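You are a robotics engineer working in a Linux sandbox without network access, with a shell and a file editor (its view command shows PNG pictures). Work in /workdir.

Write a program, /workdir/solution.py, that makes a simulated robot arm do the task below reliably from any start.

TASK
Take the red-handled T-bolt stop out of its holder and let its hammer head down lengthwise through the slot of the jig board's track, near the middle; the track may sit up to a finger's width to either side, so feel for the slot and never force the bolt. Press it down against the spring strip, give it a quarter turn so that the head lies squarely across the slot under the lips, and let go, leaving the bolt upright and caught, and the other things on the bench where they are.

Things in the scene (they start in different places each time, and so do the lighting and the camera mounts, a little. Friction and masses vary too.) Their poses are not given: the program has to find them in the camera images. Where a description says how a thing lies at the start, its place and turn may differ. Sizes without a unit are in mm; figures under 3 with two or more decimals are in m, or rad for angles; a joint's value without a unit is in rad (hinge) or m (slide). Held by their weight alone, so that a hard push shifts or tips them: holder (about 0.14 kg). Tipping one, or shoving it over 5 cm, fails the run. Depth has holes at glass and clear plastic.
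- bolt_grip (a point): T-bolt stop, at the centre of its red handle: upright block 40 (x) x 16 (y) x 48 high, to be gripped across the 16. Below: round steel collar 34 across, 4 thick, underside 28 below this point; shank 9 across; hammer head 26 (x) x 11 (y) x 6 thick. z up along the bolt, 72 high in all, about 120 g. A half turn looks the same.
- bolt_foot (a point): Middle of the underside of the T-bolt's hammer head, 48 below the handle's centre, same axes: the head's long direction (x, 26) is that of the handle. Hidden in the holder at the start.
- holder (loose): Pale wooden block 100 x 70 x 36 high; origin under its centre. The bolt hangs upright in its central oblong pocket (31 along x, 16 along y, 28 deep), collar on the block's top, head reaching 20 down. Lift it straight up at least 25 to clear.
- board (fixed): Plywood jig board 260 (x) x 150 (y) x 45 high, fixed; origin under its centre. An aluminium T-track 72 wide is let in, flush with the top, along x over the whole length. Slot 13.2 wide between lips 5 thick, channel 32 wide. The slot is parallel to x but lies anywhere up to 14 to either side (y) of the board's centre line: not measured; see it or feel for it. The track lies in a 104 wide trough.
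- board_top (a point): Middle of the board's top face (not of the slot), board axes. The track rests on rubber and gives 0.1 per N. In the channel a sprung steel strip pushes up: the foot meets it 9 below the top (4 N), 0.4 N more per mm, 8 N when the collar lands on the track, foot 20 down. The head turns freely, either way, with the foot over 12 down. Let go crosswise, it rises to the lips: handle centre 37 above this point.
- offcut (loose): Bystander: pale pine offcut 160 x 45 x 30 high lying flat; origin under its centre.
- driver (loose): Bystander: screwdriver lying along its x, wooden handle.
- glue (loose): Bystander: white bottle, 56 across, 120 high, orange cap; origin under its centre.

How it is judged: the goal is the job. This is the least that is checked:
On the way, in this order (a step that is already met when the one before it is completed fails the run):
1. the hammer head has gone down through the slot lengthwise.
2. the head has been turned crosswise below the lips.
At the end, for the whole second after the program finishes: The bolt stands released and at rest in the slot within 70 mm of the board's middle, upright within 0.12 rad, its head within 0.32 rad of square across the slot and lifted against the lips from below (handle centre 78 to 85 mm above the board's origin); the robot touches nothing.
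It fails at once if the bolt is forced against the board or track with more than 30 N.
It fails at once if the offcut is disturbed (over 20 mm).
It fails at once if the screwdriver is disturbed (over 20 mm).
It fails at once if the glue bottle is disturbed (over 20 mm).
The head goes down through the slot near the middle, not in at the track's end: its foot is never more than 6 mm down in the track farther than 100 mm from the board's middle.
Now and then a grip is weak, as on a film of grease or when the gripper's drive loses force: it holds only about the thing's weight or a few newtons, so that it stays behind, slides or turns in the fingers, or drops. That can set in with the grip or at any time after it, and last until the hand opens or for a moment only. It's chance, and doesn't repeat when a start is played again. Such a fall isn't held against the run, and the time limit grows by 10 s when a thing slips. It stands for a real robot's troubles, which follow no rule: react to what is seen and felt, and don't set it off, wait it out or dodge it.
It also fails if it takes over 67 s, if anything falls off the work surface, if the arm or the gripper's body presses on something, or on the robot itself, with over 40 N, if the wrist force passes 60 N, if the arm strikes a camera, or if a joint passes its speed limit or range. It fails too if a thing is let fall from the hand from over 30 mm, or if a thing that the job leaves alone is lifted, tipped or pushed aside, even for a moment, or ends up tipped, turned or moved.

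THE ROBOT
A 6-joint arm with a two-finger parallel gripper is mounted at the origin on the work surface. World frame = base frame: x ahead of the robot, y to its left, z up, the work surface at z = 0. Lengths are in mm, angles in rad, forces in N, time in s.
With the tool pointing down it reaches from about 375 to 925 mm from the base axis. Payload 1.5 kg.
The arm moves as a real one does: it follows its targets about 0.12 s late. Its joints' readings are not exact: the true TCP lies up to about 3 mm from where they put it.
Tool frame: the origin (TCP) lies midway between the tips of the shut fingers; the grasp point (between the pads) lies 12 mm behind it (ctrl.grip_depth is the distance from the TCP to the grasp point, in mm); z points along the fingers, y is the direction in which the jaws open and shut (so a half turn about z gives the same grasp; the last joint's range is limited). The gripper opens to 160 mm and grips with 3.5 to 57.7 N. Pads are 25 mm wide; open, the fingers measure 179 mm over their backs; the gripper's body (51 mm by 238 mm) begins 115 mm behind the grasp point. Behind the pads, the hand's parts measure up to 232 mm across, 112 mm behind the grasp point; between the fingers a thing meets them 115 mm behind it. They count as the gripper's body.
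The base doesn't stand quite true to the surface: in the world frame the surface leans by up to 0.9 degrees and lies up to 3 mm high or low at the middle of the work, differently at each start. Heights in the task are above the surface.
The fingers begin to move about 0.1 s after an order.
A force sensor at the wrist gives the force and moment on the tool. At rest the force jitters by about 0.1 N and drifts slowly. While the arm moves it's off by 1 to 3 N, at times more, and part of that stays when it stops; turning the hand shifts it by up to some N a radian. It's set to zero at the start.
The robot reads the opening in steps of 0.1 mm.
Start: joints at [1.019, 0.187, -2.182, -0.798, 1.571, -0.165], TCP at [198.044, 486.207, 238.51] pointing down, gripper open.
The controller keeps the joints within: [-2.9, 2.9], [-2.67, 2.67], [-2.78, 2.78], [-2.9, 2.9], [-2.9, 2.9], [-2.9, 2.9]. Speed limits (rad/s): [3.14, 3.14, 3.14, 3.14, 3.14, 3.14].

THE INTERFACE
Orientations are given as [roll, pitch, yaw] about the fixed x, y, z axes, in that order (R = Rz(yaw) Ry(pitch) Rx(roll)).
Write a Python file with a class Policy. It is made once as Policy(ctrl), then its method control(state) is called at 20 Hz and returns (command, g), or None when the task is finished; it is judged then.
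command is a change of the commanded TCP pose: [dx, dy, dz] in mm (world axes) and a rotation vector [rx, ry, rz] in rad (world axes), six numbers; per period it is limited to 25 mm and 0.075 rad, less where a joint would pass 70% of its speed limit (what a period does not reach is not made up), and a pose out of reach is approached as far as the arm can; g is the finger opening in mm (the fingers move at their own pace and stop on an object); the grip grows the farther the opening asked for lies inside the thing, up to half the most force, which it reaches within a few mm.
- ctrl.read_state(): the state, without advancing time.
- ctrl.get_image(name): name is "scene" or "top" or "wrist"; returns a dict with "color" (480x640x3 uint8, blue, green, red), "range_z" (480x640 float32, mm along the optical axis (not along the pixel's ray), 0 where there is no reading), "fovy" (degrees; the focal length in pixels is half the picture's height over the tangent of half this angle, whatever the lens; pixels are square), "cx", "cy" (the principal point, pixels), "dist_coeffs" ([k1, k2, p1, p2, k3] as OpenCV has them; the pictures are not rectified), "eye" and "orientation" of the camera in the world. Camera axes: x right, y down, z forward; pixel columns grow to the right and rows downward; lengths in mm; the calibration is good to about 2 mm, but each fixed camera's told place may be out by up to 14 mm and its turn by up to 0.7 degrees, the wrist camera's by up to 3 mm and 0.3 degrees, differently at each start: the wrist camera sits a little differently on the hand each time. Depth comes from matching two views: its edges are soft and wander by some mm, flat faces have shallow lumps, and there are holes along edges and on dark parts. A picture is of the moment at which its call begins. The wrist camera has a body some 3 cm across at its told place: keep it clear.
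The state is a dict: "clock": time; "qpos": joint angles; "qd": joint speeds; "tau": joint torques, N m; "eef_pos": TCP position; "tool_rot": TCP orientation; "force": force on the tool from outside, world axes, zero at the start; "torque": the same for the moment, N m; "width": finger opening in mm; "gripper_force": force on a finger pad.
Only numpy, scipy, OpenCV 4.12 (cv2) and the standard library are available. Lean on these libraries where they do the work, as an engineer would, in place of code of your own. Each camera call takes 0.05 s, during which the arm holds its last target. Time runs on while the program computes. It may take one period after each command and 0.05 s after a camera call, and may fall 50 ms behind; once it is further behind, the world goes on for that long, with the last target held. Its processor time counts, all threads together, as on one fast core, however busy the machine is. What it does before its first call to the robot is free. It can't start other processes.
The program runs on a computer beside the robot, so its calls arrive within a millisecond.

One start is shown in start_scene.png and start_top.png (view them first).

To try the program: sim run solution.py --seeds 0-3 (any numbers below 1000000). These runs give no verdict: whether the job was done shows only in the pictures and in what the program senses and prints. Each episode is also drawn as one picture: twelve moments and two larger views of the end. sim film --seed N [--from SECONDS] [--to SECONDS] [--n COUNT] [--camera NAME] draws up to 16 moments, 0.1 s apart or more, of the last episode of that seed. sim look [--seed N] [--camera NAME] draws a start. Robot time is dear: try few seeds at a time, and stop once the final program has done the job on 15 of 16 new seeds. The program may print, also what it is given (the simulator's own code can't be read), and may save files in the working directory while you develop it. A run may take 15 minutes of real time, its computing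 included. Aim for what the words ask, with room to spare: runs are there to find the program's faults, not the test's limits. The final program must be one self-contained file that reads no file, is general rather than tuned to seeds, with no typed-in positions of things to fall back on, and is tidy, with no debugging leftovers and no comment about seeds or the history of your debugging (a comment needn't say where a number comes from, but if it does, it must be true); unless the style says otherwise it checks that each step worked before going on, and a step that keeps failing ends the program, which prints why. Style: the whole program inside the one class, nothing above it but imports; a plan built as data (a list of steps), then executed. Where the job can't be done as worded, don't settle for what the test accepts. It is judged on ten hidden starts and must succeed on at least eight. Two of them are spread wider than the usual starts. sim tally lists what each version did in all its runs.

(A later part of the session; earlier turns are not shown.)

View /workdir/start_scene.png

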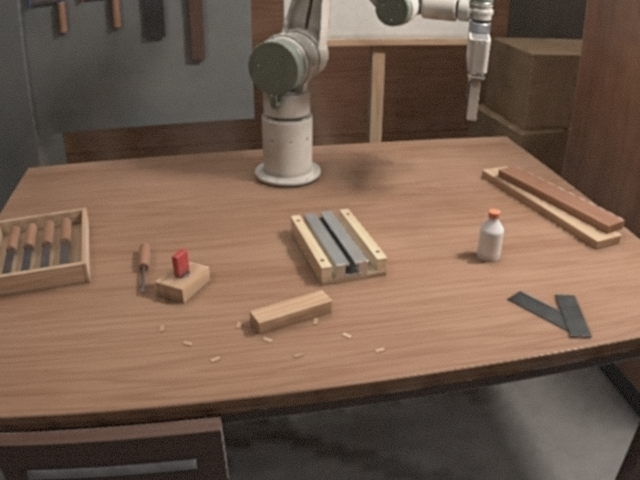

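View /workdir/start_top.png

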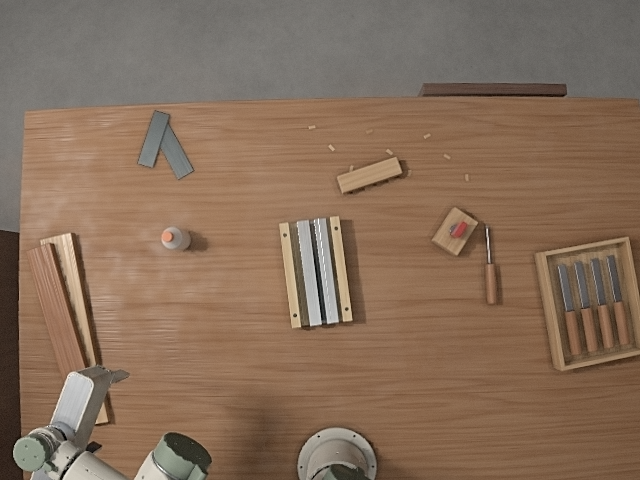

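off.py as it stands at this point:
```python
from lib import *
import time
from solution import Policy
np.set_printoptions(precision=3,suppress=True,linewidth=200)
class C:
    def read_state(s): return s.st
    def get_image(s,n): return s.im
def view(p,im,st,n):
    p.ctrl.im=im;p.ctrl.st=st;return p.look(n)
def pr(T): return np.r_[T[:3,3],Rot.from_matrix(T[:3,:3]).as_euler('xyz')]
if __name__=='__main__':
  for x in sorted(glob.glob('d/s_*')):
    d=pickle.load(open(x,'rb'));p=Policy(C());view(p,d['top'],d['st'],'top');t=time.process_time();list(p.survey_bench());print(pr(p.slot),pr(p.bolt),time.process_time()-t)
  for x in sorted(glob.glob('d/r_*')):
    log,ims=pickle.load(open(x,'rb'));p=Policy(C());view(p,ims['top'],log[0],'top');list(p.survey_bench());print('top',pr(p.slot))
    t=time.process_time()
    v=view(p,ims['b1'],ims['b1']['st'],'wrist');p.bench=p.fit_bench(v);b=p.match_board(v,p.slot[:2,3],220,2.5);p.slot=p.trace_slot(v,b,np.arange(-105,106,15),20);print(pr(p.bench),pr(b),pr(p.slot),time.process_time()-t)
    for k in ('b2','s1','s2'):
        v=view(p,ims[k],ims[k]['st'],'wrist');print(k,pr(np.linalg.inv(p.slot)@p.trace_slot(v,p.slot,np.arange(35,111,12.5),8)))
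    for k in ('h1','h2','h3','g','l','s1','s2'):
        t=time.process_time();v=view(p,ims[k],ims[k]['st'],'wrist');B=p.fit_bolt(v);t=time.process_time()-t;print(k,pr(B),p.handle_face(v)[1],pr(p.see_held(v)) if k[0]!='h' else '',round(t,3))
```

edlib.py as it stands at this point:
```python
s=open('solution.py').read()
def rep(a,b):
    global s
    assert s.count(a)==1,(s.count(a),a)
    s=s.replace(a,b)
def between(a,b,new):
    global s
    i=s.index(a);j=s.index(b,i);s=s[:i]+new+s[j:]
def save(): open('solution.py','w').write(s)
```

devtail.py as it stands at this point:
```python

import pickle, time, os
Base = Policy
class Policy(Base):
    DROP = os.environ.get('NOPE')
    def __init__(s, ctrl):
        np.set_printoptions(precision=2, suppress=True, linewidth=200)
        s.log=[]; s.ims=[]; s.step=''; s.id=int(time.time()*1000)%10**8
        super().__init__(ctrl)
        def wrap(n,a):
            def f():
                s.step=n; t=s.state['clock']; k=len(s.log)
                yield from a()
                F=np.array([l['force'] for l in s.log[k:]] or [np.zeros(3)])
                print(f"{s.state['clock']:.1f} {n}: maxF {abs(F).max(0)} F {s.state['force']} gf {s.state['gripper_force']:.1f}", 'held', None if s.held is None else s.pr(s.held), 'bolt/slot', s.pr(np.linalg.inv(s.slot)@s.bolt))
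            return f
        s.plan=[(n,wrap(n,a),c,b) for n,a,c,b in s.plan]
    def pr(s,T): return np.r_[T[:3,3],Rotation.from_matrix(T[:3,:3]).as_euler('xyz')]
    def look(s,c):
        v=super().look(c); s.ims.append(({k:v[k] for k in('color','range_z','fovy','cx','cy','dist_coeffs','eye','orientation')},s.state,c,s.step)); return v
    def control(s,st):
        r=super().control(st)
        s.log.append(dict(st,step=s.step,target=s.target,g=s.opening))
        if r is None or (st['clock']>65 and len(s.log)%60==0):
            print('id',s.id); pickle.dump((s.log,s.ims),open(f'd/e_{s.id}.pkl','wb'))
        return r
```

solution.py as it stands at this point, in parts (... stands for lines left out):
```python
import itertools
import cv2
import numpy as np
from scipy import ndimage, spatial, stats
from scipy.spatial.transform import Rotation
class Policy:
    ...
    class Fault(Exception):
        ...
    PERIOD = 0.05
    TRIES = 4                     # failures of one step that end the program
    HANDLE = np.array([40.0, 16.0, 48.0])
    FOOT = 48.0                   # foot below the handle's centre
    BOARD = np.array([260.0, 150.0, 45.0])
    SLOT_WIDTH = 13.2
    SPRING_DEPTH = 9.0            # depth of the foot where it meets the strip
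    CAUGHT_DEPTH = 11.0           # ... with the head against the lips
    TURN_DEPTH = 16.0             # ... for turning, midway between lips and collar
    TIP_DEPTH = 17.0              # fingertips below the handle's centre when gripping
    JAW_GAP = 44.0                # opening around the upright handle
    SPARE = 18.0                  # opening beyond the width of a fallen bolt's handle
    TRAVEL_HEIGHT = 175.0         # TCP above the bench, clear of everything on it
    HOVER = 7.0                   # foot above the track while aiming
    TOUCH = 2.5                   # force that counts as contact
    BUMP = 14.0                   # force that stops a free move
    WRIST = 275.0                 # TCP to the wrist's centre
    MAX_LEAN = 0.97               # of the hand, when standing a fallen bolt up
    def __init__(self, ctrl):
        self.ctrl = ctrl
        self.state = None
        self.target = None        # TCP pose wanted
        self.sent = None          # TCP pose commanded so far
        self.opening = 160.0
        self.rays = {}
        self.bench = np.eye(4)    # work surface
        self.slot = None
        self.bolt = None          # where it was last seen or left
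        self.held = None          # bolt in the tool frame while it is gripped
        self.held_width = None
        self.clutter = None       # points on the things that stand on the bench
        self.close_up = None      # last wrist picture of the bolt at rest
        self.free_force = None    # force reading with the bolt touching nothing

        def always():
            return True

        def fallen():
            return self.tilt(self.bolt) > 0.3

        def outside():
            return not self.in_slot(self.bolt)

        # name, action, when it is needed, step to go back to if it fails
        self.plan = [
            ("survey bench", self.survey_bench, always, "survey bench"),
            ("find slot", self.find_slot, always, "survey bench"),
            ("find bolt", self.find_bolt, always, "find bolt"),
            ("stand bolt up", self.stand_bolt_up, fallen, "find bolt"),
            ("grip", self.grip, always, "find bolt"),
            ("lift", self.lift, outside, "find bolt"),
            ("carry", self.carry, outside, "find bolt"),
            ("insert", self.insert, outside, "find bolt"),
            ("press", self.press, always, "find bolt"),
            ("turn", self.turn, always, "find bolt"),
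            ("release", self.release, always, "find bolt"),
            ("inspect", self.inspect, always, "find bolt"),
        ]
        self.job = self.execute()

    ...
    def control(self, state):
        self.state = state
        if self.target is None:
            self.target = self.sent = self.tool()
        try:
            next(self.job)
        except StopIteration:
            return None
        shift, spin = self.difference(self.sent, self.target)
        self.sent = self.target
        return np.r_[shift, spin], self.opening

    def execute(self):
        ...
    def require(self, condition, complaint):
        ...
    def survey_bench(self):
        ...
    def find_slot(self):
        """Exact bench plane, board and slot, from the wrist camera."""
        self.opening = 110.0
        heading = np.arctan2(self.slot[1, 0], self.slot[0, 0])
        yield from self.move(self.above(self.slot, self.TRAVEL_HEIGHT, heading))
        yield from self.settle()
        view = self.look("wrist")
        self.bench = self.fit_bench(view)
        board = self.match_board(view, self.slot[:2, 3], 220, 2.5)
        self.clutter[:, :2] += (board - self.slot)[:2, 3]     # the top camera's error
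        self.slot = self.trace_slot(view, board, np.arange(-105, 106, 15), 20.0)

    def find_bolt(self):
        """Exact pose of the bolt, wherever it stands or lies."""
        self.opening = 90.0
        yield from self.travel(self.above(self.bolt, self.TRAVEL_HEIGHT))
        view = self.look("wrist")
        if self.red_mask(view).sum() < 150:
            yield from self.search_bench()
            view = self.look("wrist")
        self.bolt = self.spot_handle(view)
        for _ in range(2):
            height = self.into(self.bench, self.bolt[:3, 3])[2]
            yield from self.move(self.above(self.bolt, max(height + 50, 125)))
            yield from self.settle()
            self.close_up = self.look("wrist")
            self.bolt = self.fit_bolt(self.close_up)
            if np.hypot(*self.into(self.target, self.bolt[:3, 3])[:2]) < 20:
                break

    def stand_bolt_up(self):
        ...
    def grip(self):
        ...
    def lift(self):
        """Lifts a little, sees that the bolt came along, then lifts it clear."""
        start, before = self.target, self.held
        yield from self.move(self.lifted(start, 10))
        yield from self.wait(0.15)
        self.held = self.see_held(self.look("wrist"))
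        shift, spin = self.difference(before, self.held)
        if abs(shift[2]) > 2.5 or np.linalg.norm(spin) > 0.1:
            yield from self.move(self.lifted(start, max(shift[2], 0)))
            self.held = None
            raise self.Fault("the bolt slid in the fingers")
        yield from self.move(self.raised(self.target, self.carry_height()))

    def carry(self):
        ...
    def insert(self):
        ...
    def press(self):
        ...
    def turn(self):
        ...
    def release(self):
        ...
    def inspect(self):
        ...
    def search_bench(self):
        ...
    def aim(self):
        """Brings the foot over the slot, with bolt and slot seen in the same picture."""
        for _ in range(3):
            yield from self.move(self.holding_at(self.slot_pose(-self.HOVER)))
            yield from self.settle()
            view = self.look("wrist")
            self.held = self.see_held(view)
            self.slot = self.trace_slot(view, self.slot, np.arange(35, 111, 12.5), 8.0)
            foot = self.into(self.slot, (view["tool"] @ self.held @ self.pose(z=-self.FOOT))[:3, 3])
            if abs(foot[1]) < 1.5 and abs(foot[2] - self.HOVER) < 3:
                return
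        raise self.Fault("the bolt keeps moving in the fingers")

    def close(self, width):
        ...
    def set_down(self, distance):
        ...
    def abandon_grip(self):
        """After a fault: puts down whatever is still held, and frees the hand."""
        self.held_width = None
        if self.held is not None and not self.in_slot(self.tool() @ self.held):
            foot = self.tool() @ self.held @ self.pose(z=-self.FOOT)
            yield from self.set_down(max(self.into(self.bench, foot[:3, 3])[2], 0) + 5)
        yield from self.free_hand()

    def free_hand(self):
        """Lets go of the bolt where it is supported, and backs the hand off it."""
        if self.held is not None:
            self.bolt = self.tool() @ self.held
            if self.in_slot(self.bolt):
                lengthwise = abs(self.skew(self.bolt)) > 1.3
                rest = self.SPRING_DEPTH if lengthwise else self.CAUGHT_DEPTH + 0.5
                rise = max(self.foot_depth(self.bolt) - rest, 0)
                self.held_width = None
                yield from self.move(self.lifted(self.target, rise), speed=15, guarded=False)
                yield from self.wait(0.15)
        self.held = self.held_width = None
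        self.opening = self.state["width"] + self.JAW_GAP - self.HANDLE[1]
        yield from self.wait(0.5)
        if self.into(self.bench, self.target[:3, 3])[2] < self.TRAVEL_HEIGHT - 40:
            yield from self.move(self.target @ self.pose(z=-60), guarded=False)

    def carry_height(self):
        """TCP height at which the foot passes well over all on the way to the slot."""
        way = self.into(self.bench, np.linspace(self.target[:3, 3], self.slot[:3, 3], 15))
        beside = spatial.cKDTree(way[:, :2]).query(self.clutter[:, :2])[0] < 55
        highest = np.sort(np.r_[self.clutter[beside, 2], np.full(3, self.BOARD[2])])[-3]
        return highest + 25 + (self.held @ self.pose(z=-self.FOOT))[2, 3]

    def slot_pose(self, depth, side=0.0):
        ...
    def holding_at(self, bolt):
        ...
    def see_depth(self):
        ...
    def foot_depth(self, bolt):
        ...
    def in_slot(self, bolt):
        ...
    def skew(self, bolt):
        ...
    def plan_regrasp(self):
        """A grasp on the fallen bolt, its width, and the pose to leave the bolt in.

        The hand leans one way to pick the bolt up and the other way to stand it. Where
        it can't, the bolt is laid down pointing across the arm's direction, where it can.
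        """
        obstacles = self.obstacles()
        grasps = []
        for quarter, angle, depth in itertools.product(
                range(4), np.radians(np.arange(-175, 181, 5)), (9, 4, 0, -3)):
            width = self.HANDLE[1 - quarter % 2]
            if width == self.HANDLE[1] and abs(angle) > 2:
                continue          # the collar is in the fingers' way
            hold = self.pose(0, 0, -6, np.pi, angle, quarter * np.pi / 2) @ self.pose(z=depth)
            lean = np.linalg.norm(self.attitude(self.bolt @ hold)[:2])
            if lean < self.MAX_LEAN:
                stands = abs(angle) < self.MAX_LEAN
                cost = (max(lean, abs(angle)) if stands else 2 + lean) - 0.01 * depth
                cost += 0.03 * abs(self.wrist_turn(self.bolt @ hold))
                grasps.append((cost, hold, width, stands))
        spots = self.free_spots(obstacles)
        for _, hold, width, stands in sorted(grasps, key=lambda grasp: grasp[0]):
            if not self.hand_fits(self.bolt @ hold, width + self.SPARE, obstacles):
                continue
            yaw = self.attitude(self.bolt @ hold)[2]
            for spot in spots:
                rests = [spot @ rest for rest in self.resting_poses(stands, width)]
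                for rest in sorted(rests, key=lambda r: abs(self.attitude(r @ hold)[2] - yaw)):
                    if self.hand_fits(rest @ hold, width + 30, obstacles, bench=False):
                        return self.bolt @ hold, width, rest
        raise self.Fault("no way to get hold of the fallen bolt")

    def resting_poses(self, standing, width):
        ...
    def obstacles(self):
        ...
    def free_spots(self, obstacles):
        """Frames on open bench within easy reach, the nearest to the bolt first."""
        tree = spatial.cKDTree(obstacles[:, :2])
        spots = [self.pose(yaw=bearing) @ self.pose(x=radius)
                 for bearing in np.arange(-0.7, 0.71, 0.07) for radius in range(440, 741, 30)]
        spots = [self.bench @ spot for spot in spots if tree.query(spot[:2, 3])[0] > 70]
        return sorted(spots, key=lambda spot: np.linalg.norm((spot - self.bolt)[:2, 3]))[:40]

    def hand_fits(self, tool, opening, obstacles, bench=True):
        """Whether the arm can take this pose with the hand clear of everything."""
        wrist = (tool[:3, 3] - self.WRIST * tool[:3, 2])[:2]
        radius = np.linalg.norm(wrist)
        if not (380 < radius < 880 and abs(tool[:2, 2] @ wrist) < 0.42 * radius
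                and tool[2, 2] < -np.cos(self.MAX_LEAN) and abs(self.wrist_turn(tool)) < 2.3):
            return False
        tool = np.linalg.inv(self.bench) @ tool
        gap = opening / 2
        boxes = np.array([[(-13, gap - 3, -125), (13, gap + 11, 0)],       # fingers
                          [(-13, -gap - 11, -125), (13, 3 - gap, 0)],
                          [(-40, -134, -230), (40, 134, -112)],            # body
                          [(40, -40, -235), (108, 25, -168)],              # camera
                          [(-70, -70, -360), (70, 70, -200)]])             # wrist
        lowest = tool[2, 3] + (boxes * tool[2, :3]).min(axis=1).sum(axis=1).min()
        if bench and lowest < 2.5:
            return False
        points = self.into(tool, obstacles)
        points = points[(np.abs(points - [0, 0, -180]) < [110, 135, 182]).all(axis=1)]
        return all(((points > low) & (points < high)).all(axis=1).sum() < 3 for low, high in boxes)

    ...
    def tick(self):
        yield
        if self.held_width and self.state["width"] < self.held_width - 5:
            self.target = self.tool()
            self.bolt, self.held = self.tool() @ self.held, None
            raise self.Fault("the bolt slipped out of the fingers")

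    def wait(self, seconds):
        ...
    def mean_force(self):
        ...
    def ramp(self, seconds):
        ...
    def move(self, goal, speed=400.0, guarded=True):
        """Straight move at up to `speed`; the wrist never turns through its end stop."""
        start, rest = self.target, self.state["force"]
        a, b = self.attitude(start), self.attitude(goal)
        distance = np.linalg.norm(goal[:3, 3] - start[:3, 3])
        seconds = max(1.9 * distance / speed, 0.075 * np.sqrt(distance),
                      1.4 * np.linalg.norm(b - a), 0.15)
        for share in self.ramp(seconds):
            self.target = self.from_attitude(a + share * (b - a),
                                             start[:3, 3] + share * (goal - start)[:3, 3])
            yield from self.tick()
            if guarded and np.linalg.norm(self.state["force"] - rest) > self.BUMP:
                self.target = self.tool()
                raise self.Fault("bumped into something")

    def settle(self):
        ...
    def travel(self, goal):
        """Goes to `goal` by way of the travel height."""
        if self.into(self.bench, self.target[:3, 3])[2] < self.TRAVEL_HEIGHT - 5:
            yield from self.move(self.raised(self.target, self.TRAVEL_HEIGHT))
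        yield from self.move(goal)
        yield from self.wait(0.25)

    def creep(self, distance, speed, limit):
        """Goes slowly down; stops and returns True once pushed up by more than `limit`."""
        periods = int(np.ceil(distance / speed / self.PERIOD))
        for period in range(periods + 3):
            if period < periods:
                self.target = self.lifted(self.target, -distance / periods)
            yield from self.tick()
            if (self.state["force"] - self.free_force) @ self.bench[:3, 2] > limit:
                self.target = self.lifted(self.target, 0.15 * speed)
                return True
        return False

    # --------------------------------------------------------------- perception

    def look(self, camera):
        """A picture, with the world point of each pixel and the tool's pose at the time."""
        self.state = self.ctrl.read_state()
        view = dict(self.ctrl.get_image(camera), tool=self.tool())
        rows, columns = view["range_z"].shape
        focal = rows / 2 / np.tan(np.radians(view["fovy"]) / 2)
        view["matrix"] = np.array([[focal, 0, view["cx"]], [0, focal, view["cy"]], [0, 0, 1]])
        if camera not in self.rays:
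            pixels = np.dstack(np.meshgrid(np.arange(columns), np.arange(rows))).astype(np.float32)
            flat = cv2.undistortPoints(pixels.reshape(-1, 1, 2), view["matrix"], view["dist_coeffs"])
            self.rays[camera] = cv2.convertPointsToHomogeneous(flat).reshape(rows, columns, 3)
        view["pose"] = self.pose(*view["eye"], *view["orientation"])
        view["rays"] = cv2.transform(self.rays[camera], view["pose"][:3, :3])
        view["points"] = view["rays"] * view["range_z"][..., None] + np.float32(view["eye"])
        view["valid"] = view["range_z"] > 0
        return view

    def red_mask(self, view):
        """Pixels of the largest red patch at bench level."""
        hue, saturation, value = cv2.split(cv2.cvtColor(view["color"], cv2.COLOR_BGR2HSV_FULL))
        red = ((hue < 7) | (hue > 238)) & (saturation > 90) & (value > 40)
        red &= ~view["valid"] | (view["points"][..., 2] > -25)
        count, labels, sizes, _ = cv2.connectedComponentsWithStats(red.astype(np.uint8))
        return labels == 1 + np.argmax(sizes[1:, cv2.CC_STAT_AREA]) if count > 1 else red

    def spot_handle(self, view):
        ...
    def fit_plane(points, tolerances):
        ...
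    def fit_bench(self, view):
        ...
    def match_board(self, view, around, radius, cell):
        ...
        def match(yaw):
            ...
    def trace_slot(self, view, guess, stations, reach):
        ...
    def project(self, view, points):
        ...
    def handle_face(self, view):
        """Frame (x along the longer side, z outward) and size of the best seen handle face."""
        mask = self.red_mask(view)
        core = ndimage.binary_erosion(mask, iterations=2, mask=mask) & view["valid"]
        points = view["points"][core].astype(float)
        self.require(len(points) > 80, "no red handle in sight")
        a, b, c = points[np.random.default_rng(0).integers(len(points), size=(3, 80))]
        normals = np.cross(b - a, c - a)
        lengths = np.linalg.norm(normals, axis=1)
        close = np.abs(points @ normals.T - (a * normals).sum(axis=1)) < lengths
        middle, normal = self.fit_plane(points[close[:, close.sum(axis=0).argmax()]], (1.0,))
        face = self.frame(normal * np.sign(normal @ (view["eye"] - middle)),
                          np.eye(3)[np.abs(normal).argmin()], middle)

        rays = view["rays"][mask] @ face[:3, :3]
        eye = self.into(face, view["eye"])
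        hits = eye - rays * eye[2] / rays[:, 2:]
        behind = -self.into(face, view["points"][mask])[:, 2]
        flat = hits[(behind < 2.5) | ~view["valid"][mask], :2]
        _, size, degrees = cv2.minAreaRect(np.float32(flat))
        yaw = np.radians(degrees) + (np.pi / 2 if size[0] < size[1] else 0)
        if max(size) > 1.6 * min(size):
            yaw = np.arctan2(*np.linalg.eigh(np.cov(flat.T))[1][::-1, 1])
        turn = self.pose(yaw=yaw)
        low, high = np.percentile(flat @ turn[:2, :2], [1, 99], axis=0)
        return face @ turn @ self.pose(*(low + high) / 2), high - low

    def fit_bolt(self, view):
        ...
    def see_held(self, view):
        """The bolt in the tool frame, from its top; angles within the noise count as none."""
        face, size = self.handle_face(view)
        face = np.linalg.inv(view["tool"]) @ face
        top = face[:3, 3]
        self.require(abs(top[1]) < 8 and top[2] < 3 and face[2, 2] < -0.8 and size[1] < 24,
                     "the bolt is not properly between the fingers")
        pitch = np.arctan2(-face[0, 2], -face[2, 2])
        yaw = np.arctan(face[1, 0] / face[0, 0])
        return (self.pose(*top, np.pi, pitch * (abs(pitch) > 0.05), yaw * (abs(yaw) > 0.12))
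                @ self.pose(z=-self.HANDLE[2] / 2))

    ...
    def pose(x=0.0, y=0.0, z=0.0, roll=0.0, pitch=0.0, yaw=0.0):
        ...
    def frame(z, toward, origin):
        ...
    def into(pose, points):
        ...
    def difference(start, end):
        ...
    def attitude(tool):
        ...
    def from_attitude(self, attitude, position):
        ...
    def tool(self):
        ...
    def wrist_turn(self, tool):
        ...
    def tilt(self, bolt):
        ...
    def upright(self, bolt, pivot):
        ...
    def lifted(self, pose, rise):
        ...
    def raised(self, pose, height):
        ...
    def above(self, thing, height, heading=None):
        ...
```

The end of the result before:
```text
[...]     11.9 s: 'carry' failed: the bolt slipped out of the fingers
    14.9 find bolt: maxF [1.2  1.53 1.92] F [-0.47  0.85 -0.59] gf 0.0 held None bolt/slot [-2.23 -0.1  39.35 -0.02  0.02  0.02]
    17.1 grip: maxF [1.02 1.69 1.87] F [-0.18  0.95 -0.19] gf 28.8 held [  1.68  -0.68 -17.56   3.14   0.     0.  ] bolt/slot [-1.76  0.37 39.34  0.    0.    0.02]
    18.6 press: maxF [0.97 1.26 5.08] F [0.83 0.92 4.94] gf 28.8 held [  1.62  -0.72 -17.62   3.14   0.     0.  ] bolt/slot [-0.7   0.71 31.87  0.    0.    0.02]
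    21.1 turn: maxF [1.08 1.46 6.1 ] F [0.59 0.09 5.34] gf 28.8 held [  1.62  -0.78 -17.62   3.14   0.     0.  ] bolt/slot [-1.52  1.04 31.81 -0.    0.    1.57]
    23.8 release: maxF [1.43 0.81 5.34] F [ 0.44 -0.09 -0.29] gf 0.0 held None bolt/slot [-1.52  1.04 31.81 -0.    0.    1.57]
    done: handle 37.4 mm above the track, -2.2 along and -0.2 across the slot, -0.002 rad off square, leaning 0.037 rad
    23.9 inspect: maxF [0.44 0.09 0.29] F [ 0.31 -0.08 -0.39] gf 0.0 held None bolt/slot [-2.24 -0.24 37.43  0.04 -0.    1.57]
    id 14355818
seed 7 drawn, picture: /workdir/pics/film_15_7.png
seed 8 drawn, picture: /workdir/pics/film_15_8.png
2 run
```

```bash
cd /workdir; cat > off3.py <<'E'
from off import *
import sys
tiles=[]
for x in sorted(glob.glob('d/e_*')):
    log,ims=pickle.load(open(x,'rb'));p=Policy(C());print(x)
    for i,e in enumerate(ims):
        if e[2]!='wrist':continue
        v=view(p,*e[:3]);w=e[1]['width'];P=p.into(v['tool'],v['points']);ok=v['valid']
        # inner faces of the fingers above the pads
        m=ok&(P[...,2]>-110)&(P[...,2]<-75)&(abs(P[...,0])<6)&(abs(abs(P[...,1])-w/2-3)<6)
        a,b=[np.median(P[m&(P[...,1]*s>0)][:,1]) if (m&(P[...,1]*s>0)).any() else np.nan for s in(1,-1)]
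        m=ok&(P[...,2]>-60)&(P[...,2]<-15)&(abs(P[...,0])<6)&(abs(abs(P[...,1])-w/2)<6)
        c,d=[np.median(P[m&(P[...,1]*s>0)][:,1]) if (m&(P[...,1]*s>0)).any() else np.nan for s in(1,-1)]
        if w>40: print('  ',e[3],round(w),'fing y %.2f (%.2f)  pads %.2f (%.2f)'%((a+b)/2,(a-b-w)/2,(c+d)/2,(c-d-w)/2))
        elif abs(w-16)<2:
            print('  ',e[3],pr(p.see_held(v))[:3],p.handle_face(v)[1])
            if e[3] in('lift','turn') and len(tiles)<12:
                im=v['color'].copy();c,_=cv2.findContours(p.red_mask(v).astype(np.uint8),0,1);t=cv2.resize(im[240:380,305:385],None,fx=4,fy=4,interpolation=0)
                cv2.drawContours(t,[(k-[305,240])*4+2 for k in c],-1,(0,255,0));tiles.append(t)
cv2.imwrite('m.png',np.vstack([np.hstack(tiles[:6]),np.hstack(tiles[6:12])]))
E
python3 off3.py 2>&1 | head -120
```

View /workdir/pics/film_13_6.png

```text
d/e_14170133.pkl
   find slot 110 fing y -1.86 (2.98)  pads -1.45 (0.28)
   find bolt 90 fing y -1.88 (2.94)  pads -1.55 (0.18)
   find bolt 90 fing y -1.87 (2.94)  pads -1.52 (0.24)
   grip [ -0.882  -1.859 -18.067] [37.465 15.648]
   lift [ -0.715  -1.973 -18.069] [37.133 15.828]
   carry [ -0.656  -2.039 -18.021] [38.16  15.501]
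   insert [ -0.45   -2.04  -17.953] [37.498 15.668]
   insert [ -0.382  -1.945 -18.097] [37.624 15.575]
   press [ -0.907  -1.991 -18.035] [38.48 15.57]
   press [ -0.315  -1.961 -23.273] [38.618 15.625]
   press [ -0.1    -1.905 -23.326] [38.121 15.534]
   turn [ -0.039  -2.018 -23.36 ] [37.381 15.665]
   inspect 44 fing y -1.86 (2.81)  pads -1.77 (-0.09)
d/e_14170249.pkl
   find slot 110 fing y 1.09 (2.42)  pads 1.32 (-0.32)
   find bolt 90 fing y 1.09 (2.44)  pads 1.16 (-0.28)
   find bolt 90 fing y 1.04 (2.43)  pads 1.18 (-0.32)
   grip [  0.734   0.713 -16.939] [36.999 14.931]
   lift [  0.772   0.705 -16.914] [36.821 14.843]
   carry [  0.395   0.944 -16.881] [38.371 15.03 ]
   insert [  0.654   0.891 -16.917] [37.197 15.19 ]
   insert [  0.723   0.937 -17.038] [37.092 15.103]
   press [  0.657   0.878 -16.895] [37.126 15.16 ]
   press [  0.633   1.017 -16.962] [37.376 15.213]
   turn [  0.909   0.892 -16.966] [36.72  15.305]
   inspect 44 fing y 1.15 (2.52)  pads 1.11 (-0.36)
d/e_14170376.pkl
   find slot 110 fing y 0.43 (2.79)  pads 0.97 (0.14)
   find bolt 90 fing y 0.40 (2.83)  pads 0.88 (-0.19)
   find bolt 90 fing y 0.37 (2.76)  pads 0.76 (-0.17)
   grip [  0.556   0.225 -17.705] [36.931 15.516]
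   lift [  0.584   0.361 -17.675] [36.972 15.574]
   carry [  0.263   0.276 -17.656] [37.602 14.916]
   insert [  0.357   0.15  -17.716] [38.349 14.782]
   insert [  0.272   0.259 -17.709] [38.1   14.848]
   press [  0.165   0.235 -17.74 ] [37.853 14.964]
   press [  0.255   0.22  -17.771] [37.66  14.847]
   turn [  0.254   0.977 -17.642] [37.547 17.018]
   inspect 44 fing y 0.46 (2.68)  pads 0.71 (-0.24)
d/e_14209313.pkl
   find slot 110 fing y 0.89 (2.91)  pads 1.10 (0.12)
   find bolt 90 fing y 0.73 (2.89)  pads 1.16 (0.01)
   find bolt 90 fing y 0.81 (2.77)  pads 1.18 (-0.15)
   grip [  0.128   0.989 -17.627] [37.541 15.229]
   lift [  0.096   1.044 -17.554] [37.406 15.247]
   find bolt 90 fing y 0.84 (2.81)  pads 1.13 (-0.07)
   find bolt 90 fing y 0.80 (2.81)  pads 1.11 (-0.07)
   stand bolt up 90 fing y 0.74 (2.89)  pads 1.27 (0.05)
   stand bolt up 90 fing y 0.79 (2.71)  pads 1.06 (0.01)
   stand bolt up 90 fing y 0.80 (2.84)  pads 1.24 (-0.09)
   stand bolt up 90 fing y 0.80 (2.86)  pads 1.26 (-0.02)
   stand bolt up 90 fing y 0.76 (2.82)  pads 1.12 (-0.08)
   stand bolt up 90 fing y 0.76 (2.79)  pads 1.22 (-0.02)
   find bolt 90 fing y 0.79 (2.75)  pads 1.21 (-0.08)
   find bolt 90 fing y 0.77 (2.79)  pads 1.25 (-0.12)
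d/e_14209326.pkl
   find slot 110 fing y 0.10 (2.52)  pads 0.33 (-0.02)
   find bolt 90 fing y 0.04 (2.67)  pads 0.33 (-0.09)
   find bolt 90 fing y 0.11 (2.64)  pads 0.38 (-0.14)
   grip [  0.387   0.151 -17.294] [37.08  15.085]
   lift [  0.374   0.152 -17.281] [37.144 15.197]
   find bolt 90 fing y 0.11 (2.62)  pads 0.44 (-0.17)
   find bolt 90 fing y 0.11 (2.59)  pads 0.31 (0.01)
   stand bolt up 90 fing y 0.06 (2.69)  pads 0.41 (-0.07)
   stand bolt up 90 fing y 0.12 (2.63)  pads 0.34 (-0.14)
   stand bolt up 90 fing y 0.07 (2.62)  pads 0.42 (-0.07)
   stand bolt up 90 fing y 0.12 (2.67)  pads 0.35 (-0.08)
   stand bolt up 90 fing y 0.06 (2.64)  pads 0.42 (-0.08)
   stand bolt up 90 fing y 0.05 (2.57)  pads 0.38 (-0.01)
   find bolt 90 fing y 0.03 (2.69)  pads 0.38 (-0.11)
   find bolt 90 fing y 0.13 (2.63)  pads 0.37 (-0.10)
d/e_14355793.pkl
   find slot 110 fing y -0.63 (2.80)  pads -0.49 (0.12)
   find bolt 90 fing y -0.73 (2.83)  pads -0.53 (0.13)
   find bolt 90 fing y -0.71 (2.80)  pads -0.57 (0.11)
   grip [  0.227  -0.449 -17.598] [37.572 15.956]
   lift [  0.263  -0.597 -17.562] [37.547 16.162]
   find bolt 90 fing y -0.75 (2.73)  pads -0.54 (-0.02)
   find bolt 90 fing y -0.71 (2.79)  pads -0.53 (-0.05)
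   grip [  1.741  -0.654 -17.739] [37.959 15.801]
   press [  1.883  -0.65  -17.754] [37.769 15.764]
   press [  1.709  -0.574 -17.716] [37.472 15.702]
   turn [  2.22   -0.784 -17.757] [37.003 15.169]
   inspect 44 fing y -0.76 (2.78)  pads -0.52 (-0.12)
d/e_14355818.pkl
   find slot 110 fing y -1.09 (2.86)  pads -0.64 (0.06)
   find bolt 90 fing y -1.07 (2.72)  pads -0.70 (-0.14)
   find bolt 90 fing y -1.06 (2.70)  pads -0.72 (-0.03)
   grip [  0.97   -0.669 -17.611] [37.028 16.176]
   lift [  1.009  -0.476 -17.695] [37.052 16.383]
   find bolt 90 fing y -1.09 (2.71)  pads -0.63 (-0.09)
   find bolt 90 fing y -1.07 (2.74)  pads -0.71 (-0.11)
   grip [  1.685  -0.685 -17.563] [37.493 15.307]
   press [  1.654  -0.751 -17.63 ] [37.492 15.212]
   press [  1.621  -0.721 -17.62 ] [37.702 15.376]
   turn [  1.621  -0.778 -17.625] [37.339 15.373]
   inspect 44 fing y -0.96 (2.61)  pads -0.74 (-0.13)
```

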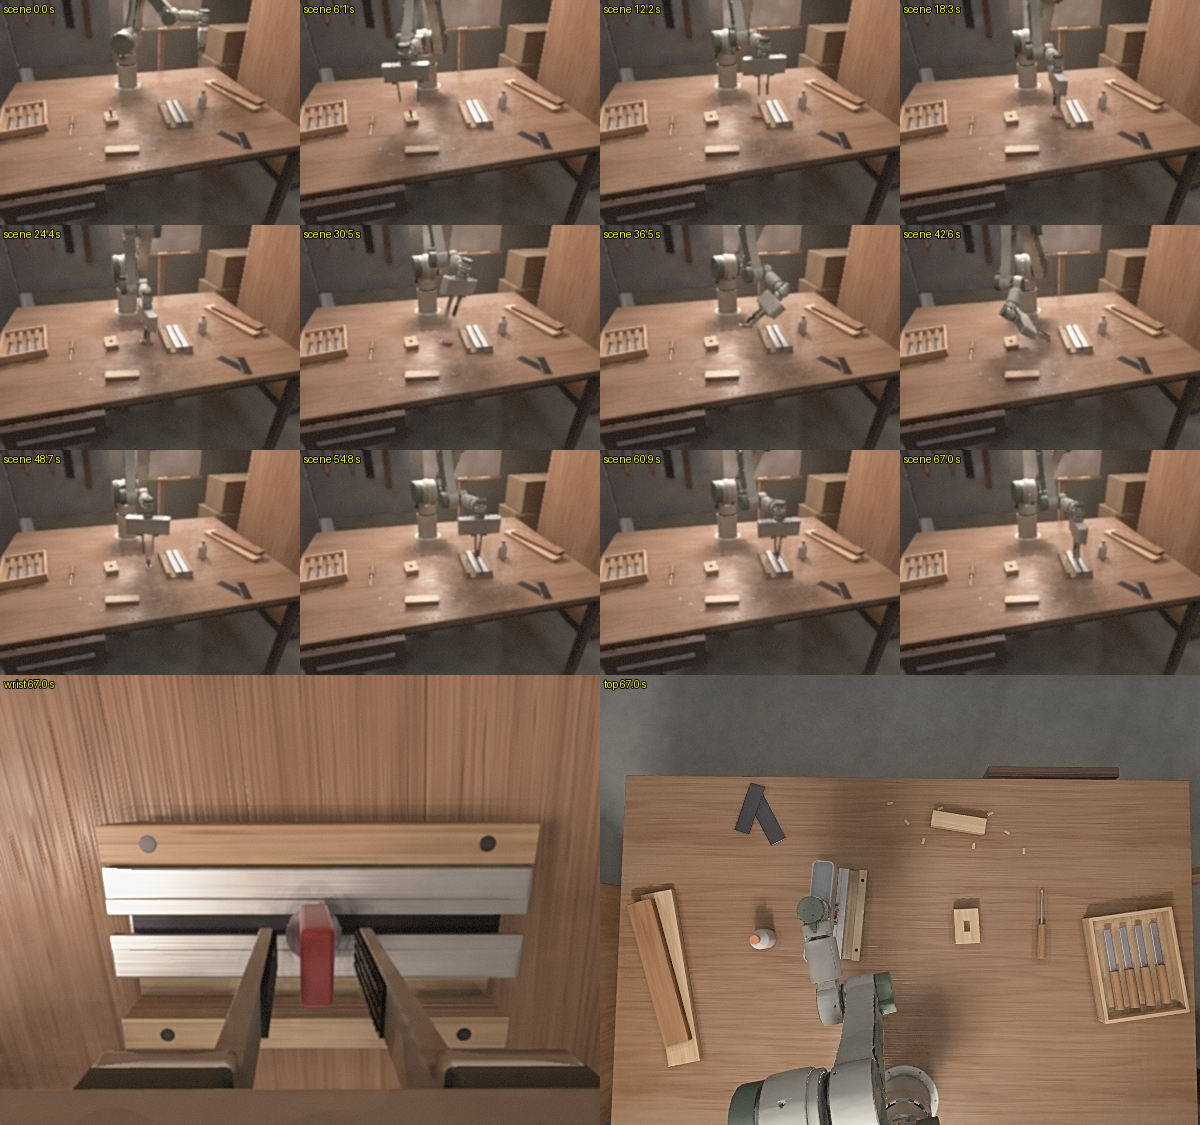

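```bash
cd /workdir; python3 - <<'E'
from edlib import *
rep('''        self.sent = self.target
        return np.r_[shift, spin], self.opening
''','''        share = 1 / max(1, np.linalg.norm(shift) / 24, np.linalg.norm(spin) / 0.072)
        self.sent = self.sent.copy()
        self.sent[:3, 3] += share * shift
        self.sent[:3, :3] = Rotation.from_rotvec(share * spin).as_matrix() @ self.sent[:3, :3]
        return share * np.r_[shift, spin], self.opening
''')
rep('''            self.target = self.tool()
            self.bolt, self.held''','''            self.bolt, self.held''')
rep('''        self.rays = {}
''','''        self.rays = {}
        self.camera_side = 0.0    # error of the wrist camera's told place, along the jaws
''')
rep('''        view = self.look("wrist")
        self.bench = self.fit_bench(view)
''','''        self.camera_side += self.finger_midline(self.look("wrist"))
        view = self.look("wrist")
        self.bench = self.fit_bench(view)
''')
rep('''        view["pose"] = self.pose(''','''        if camera == "wrist":
            view["eye"] = view["eye"] - self.camera_side * view["tool"][:3, 1]
        view["pose"] = self.pose(''')
rep('''    def red_mask(''','''    def finger_midline(self, view):
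        """Where the picture puts the plane midway between the open fingers."""
        x, y, z = self.into(view["tool"], view["points"][view["valid"]]).T
        inner = (np.abs(x) < 6) & (z > -110) & (z < -75)
        inner &= np.abs(np.abs(y) - self.state["width"] / 2 - 3) < 7
        sides = y[inner & (y > 0)], y[inner & (y < 0)]
        self.require(min(map(len, sides)) > 20, "the fingers are not in sight")
        return np.mean([np.median(side) for side in sides])

    def red_mask(''')
rep('''        behind = -self.into(face, view["points"][mask])[:, 2]
        flat = hits[(behind < 2.5) | ~view["valid"][mask], :2]''','''        off_plane = np.abs(self.into(face, view["points"][mask])[:, 2])
        flat = hits[(off_plane < 2.5) | ~view["valid"][mask], :2]''')
rep('''        top = face[:3, 3]
        self.require(abs(top[1]) < 8 and top[2] < 3 and''','''        x, y, z = face[:3, 3]
        self.require(abs(y) < 8 and z < 3 and''')
rep("self.pose(*top, np.pi, pitch","self.pose(x, 0, z, np.pi, pitch")
rep('''            self.slot = self.trace_slot(view, self.slot, np.arange(35''','''            if self.slot[:3, 0] @ view["tool"][:3, 0] < 0:     # the camera sees ahead only
                self.slot = self.slot @ self.pose(yaw=np.pi)
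            self.slot = self.trace_slot(view, self.slot, np.arange(35''')
rep('''                cost += 0.03 * abs(self.wrist_turn(self.bolt @ hold))
''','''                cost += 0.03 * abs(attitude[2] - heading)
''')
rep('''            lean = np.linalg.norm(self.attitude(self.bolt @ hold)[:2])
''','''            attitude = self.attitude(self.bolt @ hold)
            lean = np.linalg.norm(attitude[:2])
''')
rep('''        obstacles = self.obstacles()
''','''        obstacles = self.obstacles()
        heading = self.attitude(self.target)[2]
''')
rep("width + self.SPARE, obstacles):","width + self.SPARE, obstacles, 2.5):")
rep("obstacles, bench=False)","obstacles, -1.0)")
rep("obstacles, bench=True)","obstacles, over_bench)")
rep("if bench and lowest < 2.5","if lowest < over_bench")
between('''            if self.in_slot(self.bolt):
                lengthwise''','''        self.held = self.held_width = None''','''            if self.in_slot(self.bolt):
                yield from self.unload_spring()
''')
rep('''        if self.held is not None:
            self.bolt = self.tool() @ self.held
''','''        self.held_width = None
        if self.held is not None:
            self.bolt = self.tool() @ self.held
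''')
rep('''        self.held = self.held_width = None
        self.opening''','''        self.held = None
        self.opening''')
rep('''    def carry_height(''','''    def unload_spring(self):
        """Eases the bolt up, so that the strip does not flick it when it is let go."""
        depth = self.foot_depth(self.bolt)
        rise = max(depth - self.CAUGHT_DEPTH - 0.5, 0)
        yield from self.move(self.lifted(self.target, rise), speed=15, guarded=False)
        if abs(self.skew(self.bolt)) > 1.3 and depth > self.SPRING_DEPTH:
            yield from self.creep(self.SPRING_DEPTH - depth + rise, 4.0, self.TOUCH)
        yield from self.wait(0.15)

    def carry_height(''')
between('    def creep(','    # --------------------------------------------------------------- perception','''    def creep(self, distance, speed, limit):
        """Goes slowly down (up if negative); stops and returns True if resisted over `limit`."""
        periods = int(np.ceil(abs(distance) / speed / self.PERIOD))
        back = np.sign(distance)
        for period in range(periods + 3):
            if period < periods:
                self.target = self.lifted(self.target, -distance / periods)
            yield from self.tick()
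            if back * (self.state["force"] - self.free_force) @ self.bench[:3, 2] > limit:
                self.target = self.lifted(self.target, back * 0.15 * speed)
                return True
        return False

''')
save()
E
sed -i "s/if r is None or (st\['clock'\]>65 and len(s.log)%60==0):/if r is None or (st['clock']>66 and not hasattr(s,'dumped')):\n            s.dumped=1/" devtail.py
(cat solution.py devtail.py droptail.py; echo "WHEN=[100,130,75]") > drop.py; sim run drop.py --seeds 9-12 | cut -c1-200 | grep -v -e 'survey' -e 'find slot'
```

```text
seed 9: stopped at 67.00 s: out of time (67.0 s, 0.19 s of it while the program computed)
  peaks (forces smoothed over 0.04 s; joint_speed as a share of its limit): {'wrist_N': 6.16, 'joint_speed': 0.48}
  printed:
    6.9 find bolt: maxF [1.32 2.21 2.28] F [-0.61 -1.07 -0.43] gf 0.0 held None bolt/slot [ -17.88 -381.28   19.48   -0.     -0.01   -0.89]
    10.0 grip: maxF [1.47 1.11 1.22] F [-1.32 -0.46  0.79] gf 28.8 held [ -0.17   0.   -17.     3.14   0.     0.  ] bolt/slot [ -17.92 -381.14   19.48    0.      0.     -0.89]
    11.0 lift: maxF [1.73 1.01 4.24] F [-0.78 -0.42 -0.14] gf 28.8 held [ -0.15   0.   -16.99   3.14   0.     0.  ] bolt/slot [ -17.92 -381.14   19.48    0.      0.     -0.89]
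    DROP 12.4417 [ -2.27 -62.69  62.55]
    13.0 carry: maxF [1.94 2.37 2.56] F [-1.15 -1.31  2.78] gf 28.2 held [-13.37   1.29  15.11   3.14   0.06   1.21] bolt/slot [-12.31  -2.79  47.43   0.    -0.06  -1.21]
    19.6 s: 'insert' failed: the bolt keeps moving in the fingers
    24.9 find bolt: maxF [2.19 1.07 2.22] F [ 0.09 -0.14 -0.09] gf 0.0 held None bolt/slot [-50.97  15.23  12.62   1.76   0.    -1.6 ]
    24.8917 fallen [553.   107.48  55.06   1.75  -0.    -1.43] axis [-0.97 -0.14 -0.18]
     grasp [ 0.   -0.01  0.14] [558.87 108.31  52.15] 40.0 rest [511.4  228.38   9.75   1.76  -0.01  -2.72] place [-0.02  0.   -1.15] 0.1
    42.3 s: 'stand bolt up' failed: no red handle in sight
    47.5 s: 'find bolt' failed: no red handle in sight
    53.7 s: 'find bolt' failed: no red handle in sight
    61.0 s: 'find bolt' failed: no red handle in sight
    id 14450014
    66.8 s: 'find bolt' failed: no red handle in sight
seed 10: ran (48.31 s, 0.31 s of it while the program computed)
  peaks (forces smoothed over 0.04 s; joint_speed as a share of its limit): {'wrist_N': 4.88, 'joint_speed': 0.5}
  printed:
    7.1 find bolt: maxF [1.36 1.88 2.03] F [ 0.45 -0.03 -0.31] gf 0.0 held None bolt/slot [ -44.86 -359.64   20.33   -0.04   -0.01   -0.36]
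    9.4 grip: maxF [0.62 0.85 1.18] F [ 0.33 -0.36 -0.07] gf 28.8 held [  0.5    0.   -17.57   3.14   0.     0.  ] bolt/slot [ -44.69 -358.71   20.31    0.      0.     -0.36]
    10.4 lift: maxF [1.34 0.77 3.2 ] F [ 0.82 -0.5  -0.01] gf 28.8 held [  0.74   0.   -17.71   3.14   0.     0.  ] bolt/slot [ -44.69 -358.71   20.31    0.      0.     -0.36]
    DROP 11.5917 [ -16.71 -116.82   62.99]
    12.0 s: 'carry' failed: the bolt slipped out of the fingers
    14.7 find bolt: maxF [1.12 1.22 1.73] F [ 0.19  0.63 -0.04] gf 0.0 held None bolt/slot [-20.63  22.98   7.74   1.57   0.    -2.99]
    14.7417 fallen [509.31  91.82  52.82   1.56  -0.01   3.09] axis [0.05 1.   0.01]
     grasp [-0.77  0.05 -1.62] [509.12  87.92  54.9 ] 40.0 rest [566.57 252.4   49.26  -0.01  -0.01  -2.72] place [ 0.73  0.33 -1.15] 0.11
    30.0 stand bolt up: maxF [1.76 1.62 3.12] F [ 0.35  0.09 -0.03] gf 0.0 held None bolt/slot [  3.58 193.66   2.19  -0.01  -0.    -2.57]
    33.9 grip: maxF [1.09 1.14 0.87] F [-0.32 -0.24  1.26] gf 28.7 held [ -1.     0.   -17.35   3.14   0.     0.  ] bolt/slot [  3.82 193.46   2.19   0.     0.    -2.57]
    35.1 lift: maxF [0.97 0.68 3.48] F [-0.07  0.02  0.34] gf 28.7 held [ -0.76   0.   -17.31   3.14   0.     0.  ] bolt/slot [  3.82 193.46   2.19   0.     0.    -2.57]
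    36.3 carry: maxF [1.37 2.38 2.22] F [ 0.01  0.48 -1.02] gf 28.7 held [ -0.99   0.   -17.31   3.14   0.     0.  ] bolt/slot [-0.61  0.48 80.16  0.    0.    0.  ]
    40.3 insert: maxF [0.99 0.58 2.85] F [-0.31  0.15  2.49] gf 28.7 held [ -1.     0.   -17.35   3.14   0.     0.  ] bolt/slot [-0.31  0.28 38.51  0.   -0.   -0.  ]
    41.7 press: maxF [1.35 0.38 4.82] F [1.36 0.09 4.73] gf 28.7 held [ -0.86   0.   -17.38   3.14   0.     0.  ] bolt/slot [-0.65  0.15 32.1   0.    0.   -0.  ]
    44.2 turn: maxF [1.47 0.73 5.21] F [-0.48 -0.42  5.12] gf 28.7 held [ -0.54   0.   -17.25   3.14   0.     0.  ] bolt/slot [-1.23  0.42 31.59  0.    0.    1.57]
    46.9 release: maxF [1.05 0.87 5.12] F [-0.14 -0.15  0.03] gf 0.0 held None bolt/slot [-1.23  0.42 31.59  0.    0.    1.57]
    done: handle 36.7 mm above the track, -1.4 along and 0.2 across the slot, -0.023 rad off square, leaning 0.008 rad
    47.0 inspect: maxF [0.14 0.15 0.03] F [-0.02 -0.37 -0.01] gf 0.0 held None bolt/slot [-1.36  0.22 36.7  -0.    0.01  1.55]
    id 14449950
seed 11: stopped at 77.00 s: out of time (77.0 s, 0.23 s of it while the program computed)
  peaks (forces smoothed over 0.04 s; joint_speed as a share of its limit): {'wrist_N': 4.44, 'joint_speed': 0.49}
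  printed:
    7.2 find bolt: maxF [1.31 1.76 2.11] F [-0.58  0.34  0.12] gf 0.0 held None bolt/slot [  91.13 -358.43   18.02    0.02    0.01    0.84]
    10.2 grip: maxF [1.03 0.86 2.2 ] F [-0.81  0.38  2.53] gf 28.8 held [  0.43   0.   -17.36   3.14   0.     0.  ] bolt/slot [  91.68 -358.57   18.01    0.      0.      0.84]
    11.3 lift: maxF [0.92 0.73 3.53] F [ 0.17 -0.4   0.67] gf 28.8 held [  0.64   0.   -17.36   3.14   0.     0.  ] bolt/slot [  91.68 -358.57   18.01    0.      0.      0.84]
    DROP 12.625 [ 15.56 -63.44  61.55]
    13.2 carry: maxF [1.17 2.24 1.79] F [-0.54  0.15  2.15] gf 27.6 held [ 2.26  0.   15.18  3.14  0.    0.  ] bolt/slot [ 1.8   0.22 47.26  0.   -0.    0.  ]
    on the lip at +0.0 mm
    on the lip at +1.4 mm
    on the lip at -1.4 mm
    on the lip at +2.8 mm
    on the lip at -2.8 mm
    on the lip at +4.2 mm
    on the lip at -4.2 mm
    on the lip at +5.6 mm
    on the lip at -5.6 mm
    30.1 s: 'insert' failed: the head does not go into the slot
    34.2 find bolt: maxF [1.02 1.09 1.58] F [-0.3   0.16  0.21] gf 0.0 held None bolt/slot [ 0.35 36.34  8.05  1.9   0.02  3.  ]
    34.175 fallen [516.24  62.21  47.67   1.91   0.03   2.73] axis [ 0.39  0.86 -0.33]
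     grasp [ 0.   -0.03  1.16] [514.04  57.05  45.64] 40.0 rest [372.75 233.82   5.3    1.77  -0.    -2.58] place [0.13 0.08 2.13] 0.12
    39.7 s: 'stand bolt up' failed: the bolt slipped out of the fingers
    42.4 find bolt: maxF [1.11 1.48 2.03] F [0.26 0.04 0.19] gf 0.0 held None bolt/slot [-1.55 33.49  8.26  1.89  0.05  2.98]
    42.4333 fallen [513.63  59.98  47.88   1.9    0.06   2.71] axis [ 0.42  0.85 -0.32]
     grasp [-0.01 -0.06  1.14] [511.38  54.86  45.81] 40.0 rest [372.75 233.82   5.3    1.77  -0.    -2.58] place [0.13 0.08 2.13] 0.1
    54.3833 fallen [373.04 234.82   5.5    1.76  -0.    -2.58] axis [-0.53  0.83 -0.19]
     grasp [-0.75 -0.47  2.14] [376.2  229.84   6.62] 40.0 rest [372.63 234.09  40.8    0.01  -0.    -2.58] place [0.73 0.46 2.13] 0.09
    id 14449917
    69.5 stand bolt up: maxF [2.11 2.76 3.42] F [ 0.19 -0.31  0.32] gf 0.0 held None bolt/slot [-180.58  160.57    3.38   -0.1    -0.01    0.89]
    73.4 grip: maxF [1.02 1.09 1.08] F [-0.18 -0.33  0.27] gf 28.8 held [ -2.3    0.   -17.88   3.14   0.     0.  ] bolt/slot [-182.58  161.8     3.26    0.      0.      0.89]
    74.6 lift: maxF [0.94 0.61 2.7 ] F [-0.2  -0.08  0.74] gf 28.8 held [ -2.2    0.   -18.03   3.14   0.     0.  ] bolt/slot [-182.58  161.8     3.26    0.      0.      0.89]
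    76.0 carry: maxF [2.35 1.67 1.87] F [-0.56  0.28 -1.13] gf 28.8 held [ -2.59   0.   -17.96   3.14   0.     0.  ] bolt/slot [-2.31  0.57 78.24  0.    0.    0.  ]
seed 12: ran (29.58 s, 0.18 s of it while the program computed)
  peaks (forces smoothed over 0.04 s; joint_speed as a share of its limit): {'wrist_N': 5.61, 'joint_speed': 0.55}
  printed:
    7.2 find bolt: maxF [1.93 1.59 1.99] F [-0.03  0.45  0.25] gf 0.0 held None bolt/slot [-152.03 -246.79   20.47    0.07    0.01    0.79]
    10.1 grip: maxF [0.87 1.05 0.79] F [-0.44  0.29 -0.12] gf 28.8 held [  0.09   0.   -17.7    3.14   0.     0.  ] bolt/slot [-150.72 -247.85   20.41    0.      0.      0.79]
    11.2 lift: maxF [0.9  0.48 2.95] F [-0.06 -0.35  0.11] gf 28.8 held [  0.37   0.   -17.8    3.14   0.     0.  ] bolt/slot [-150.72 -247.85   20.41    0.      0.      0.79]
    DROP 12.2333 [-34.56 -50.82  57.72]
    12.7 carry: maxF [1.78 1.8  1.68] F [-0.29  0.38 -1.05] gf 28.3 held [-6.66  0.    9.28  3.14  0.    0.  ] bolt/slot [-10.32  -0.53  48.4   -0.     0.01   0.  ]
    on the lip at +0.0 mm
    on the lip at +1.4 mm
    on the lip at -1.4 mm
    21.4 insert: maxF [1.27 1.2  4.08] F [-0.85  0.34  2.83] gf 28.4 held [-6.59  0.    9.23  3.14  0.    0.  ] bolt/slot [ 0.15  3.05 38.69  0.    0.   -0.  ]
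    22.9 press: maxF [1.03 0.6  5.03] F [0.99 0.09 5.27] gf 28.4 held [-5.86  0.    9.22  3.14  0.    0.  ] bolt/slot [ 0.48  2.93 32.01  0.    0.   -0.  ]
    25.3 turn: maxF [1.13 1.07 6.25] F [-0.79  0.05  5.68] gf 28.4 held [-6.03  0.    9.04  3.14  0.    0.  ] bolt/slot [-0.86  2.43 30.54  0.    0.    1.57]
    28.2 release: maxF [1.43 0.48 5.72] F [-0.54 -0.22  0.26] gf 0.0 held None bolt/slot [-0.86  2.43 30.54  0.    0.    1.57]
    done: handle 36.8 mm above the track, 2.1 along and 2.4 across the slot, -0.013 rad off square, leaning 0.013 rad
    28.3 inspect: maxF [0.54 0.22 0.26] F [-0.41 -0.2   0.22] gf 0.0 held None bolt/slot [ 2.1   2.38 36.79  0.01  0.    1.56]
    id 14449920
seed 9 drawn, picture: /workdir/pics/film_19_9.png
seed 10 drawn, picture: /workdir/pics/film_19_10.png
seed 11 drawn, picture: /workdir/pics/film_19_11.png
seed 12 drawn, picture: /workdir/pics/film_19_12.png
4 run
```

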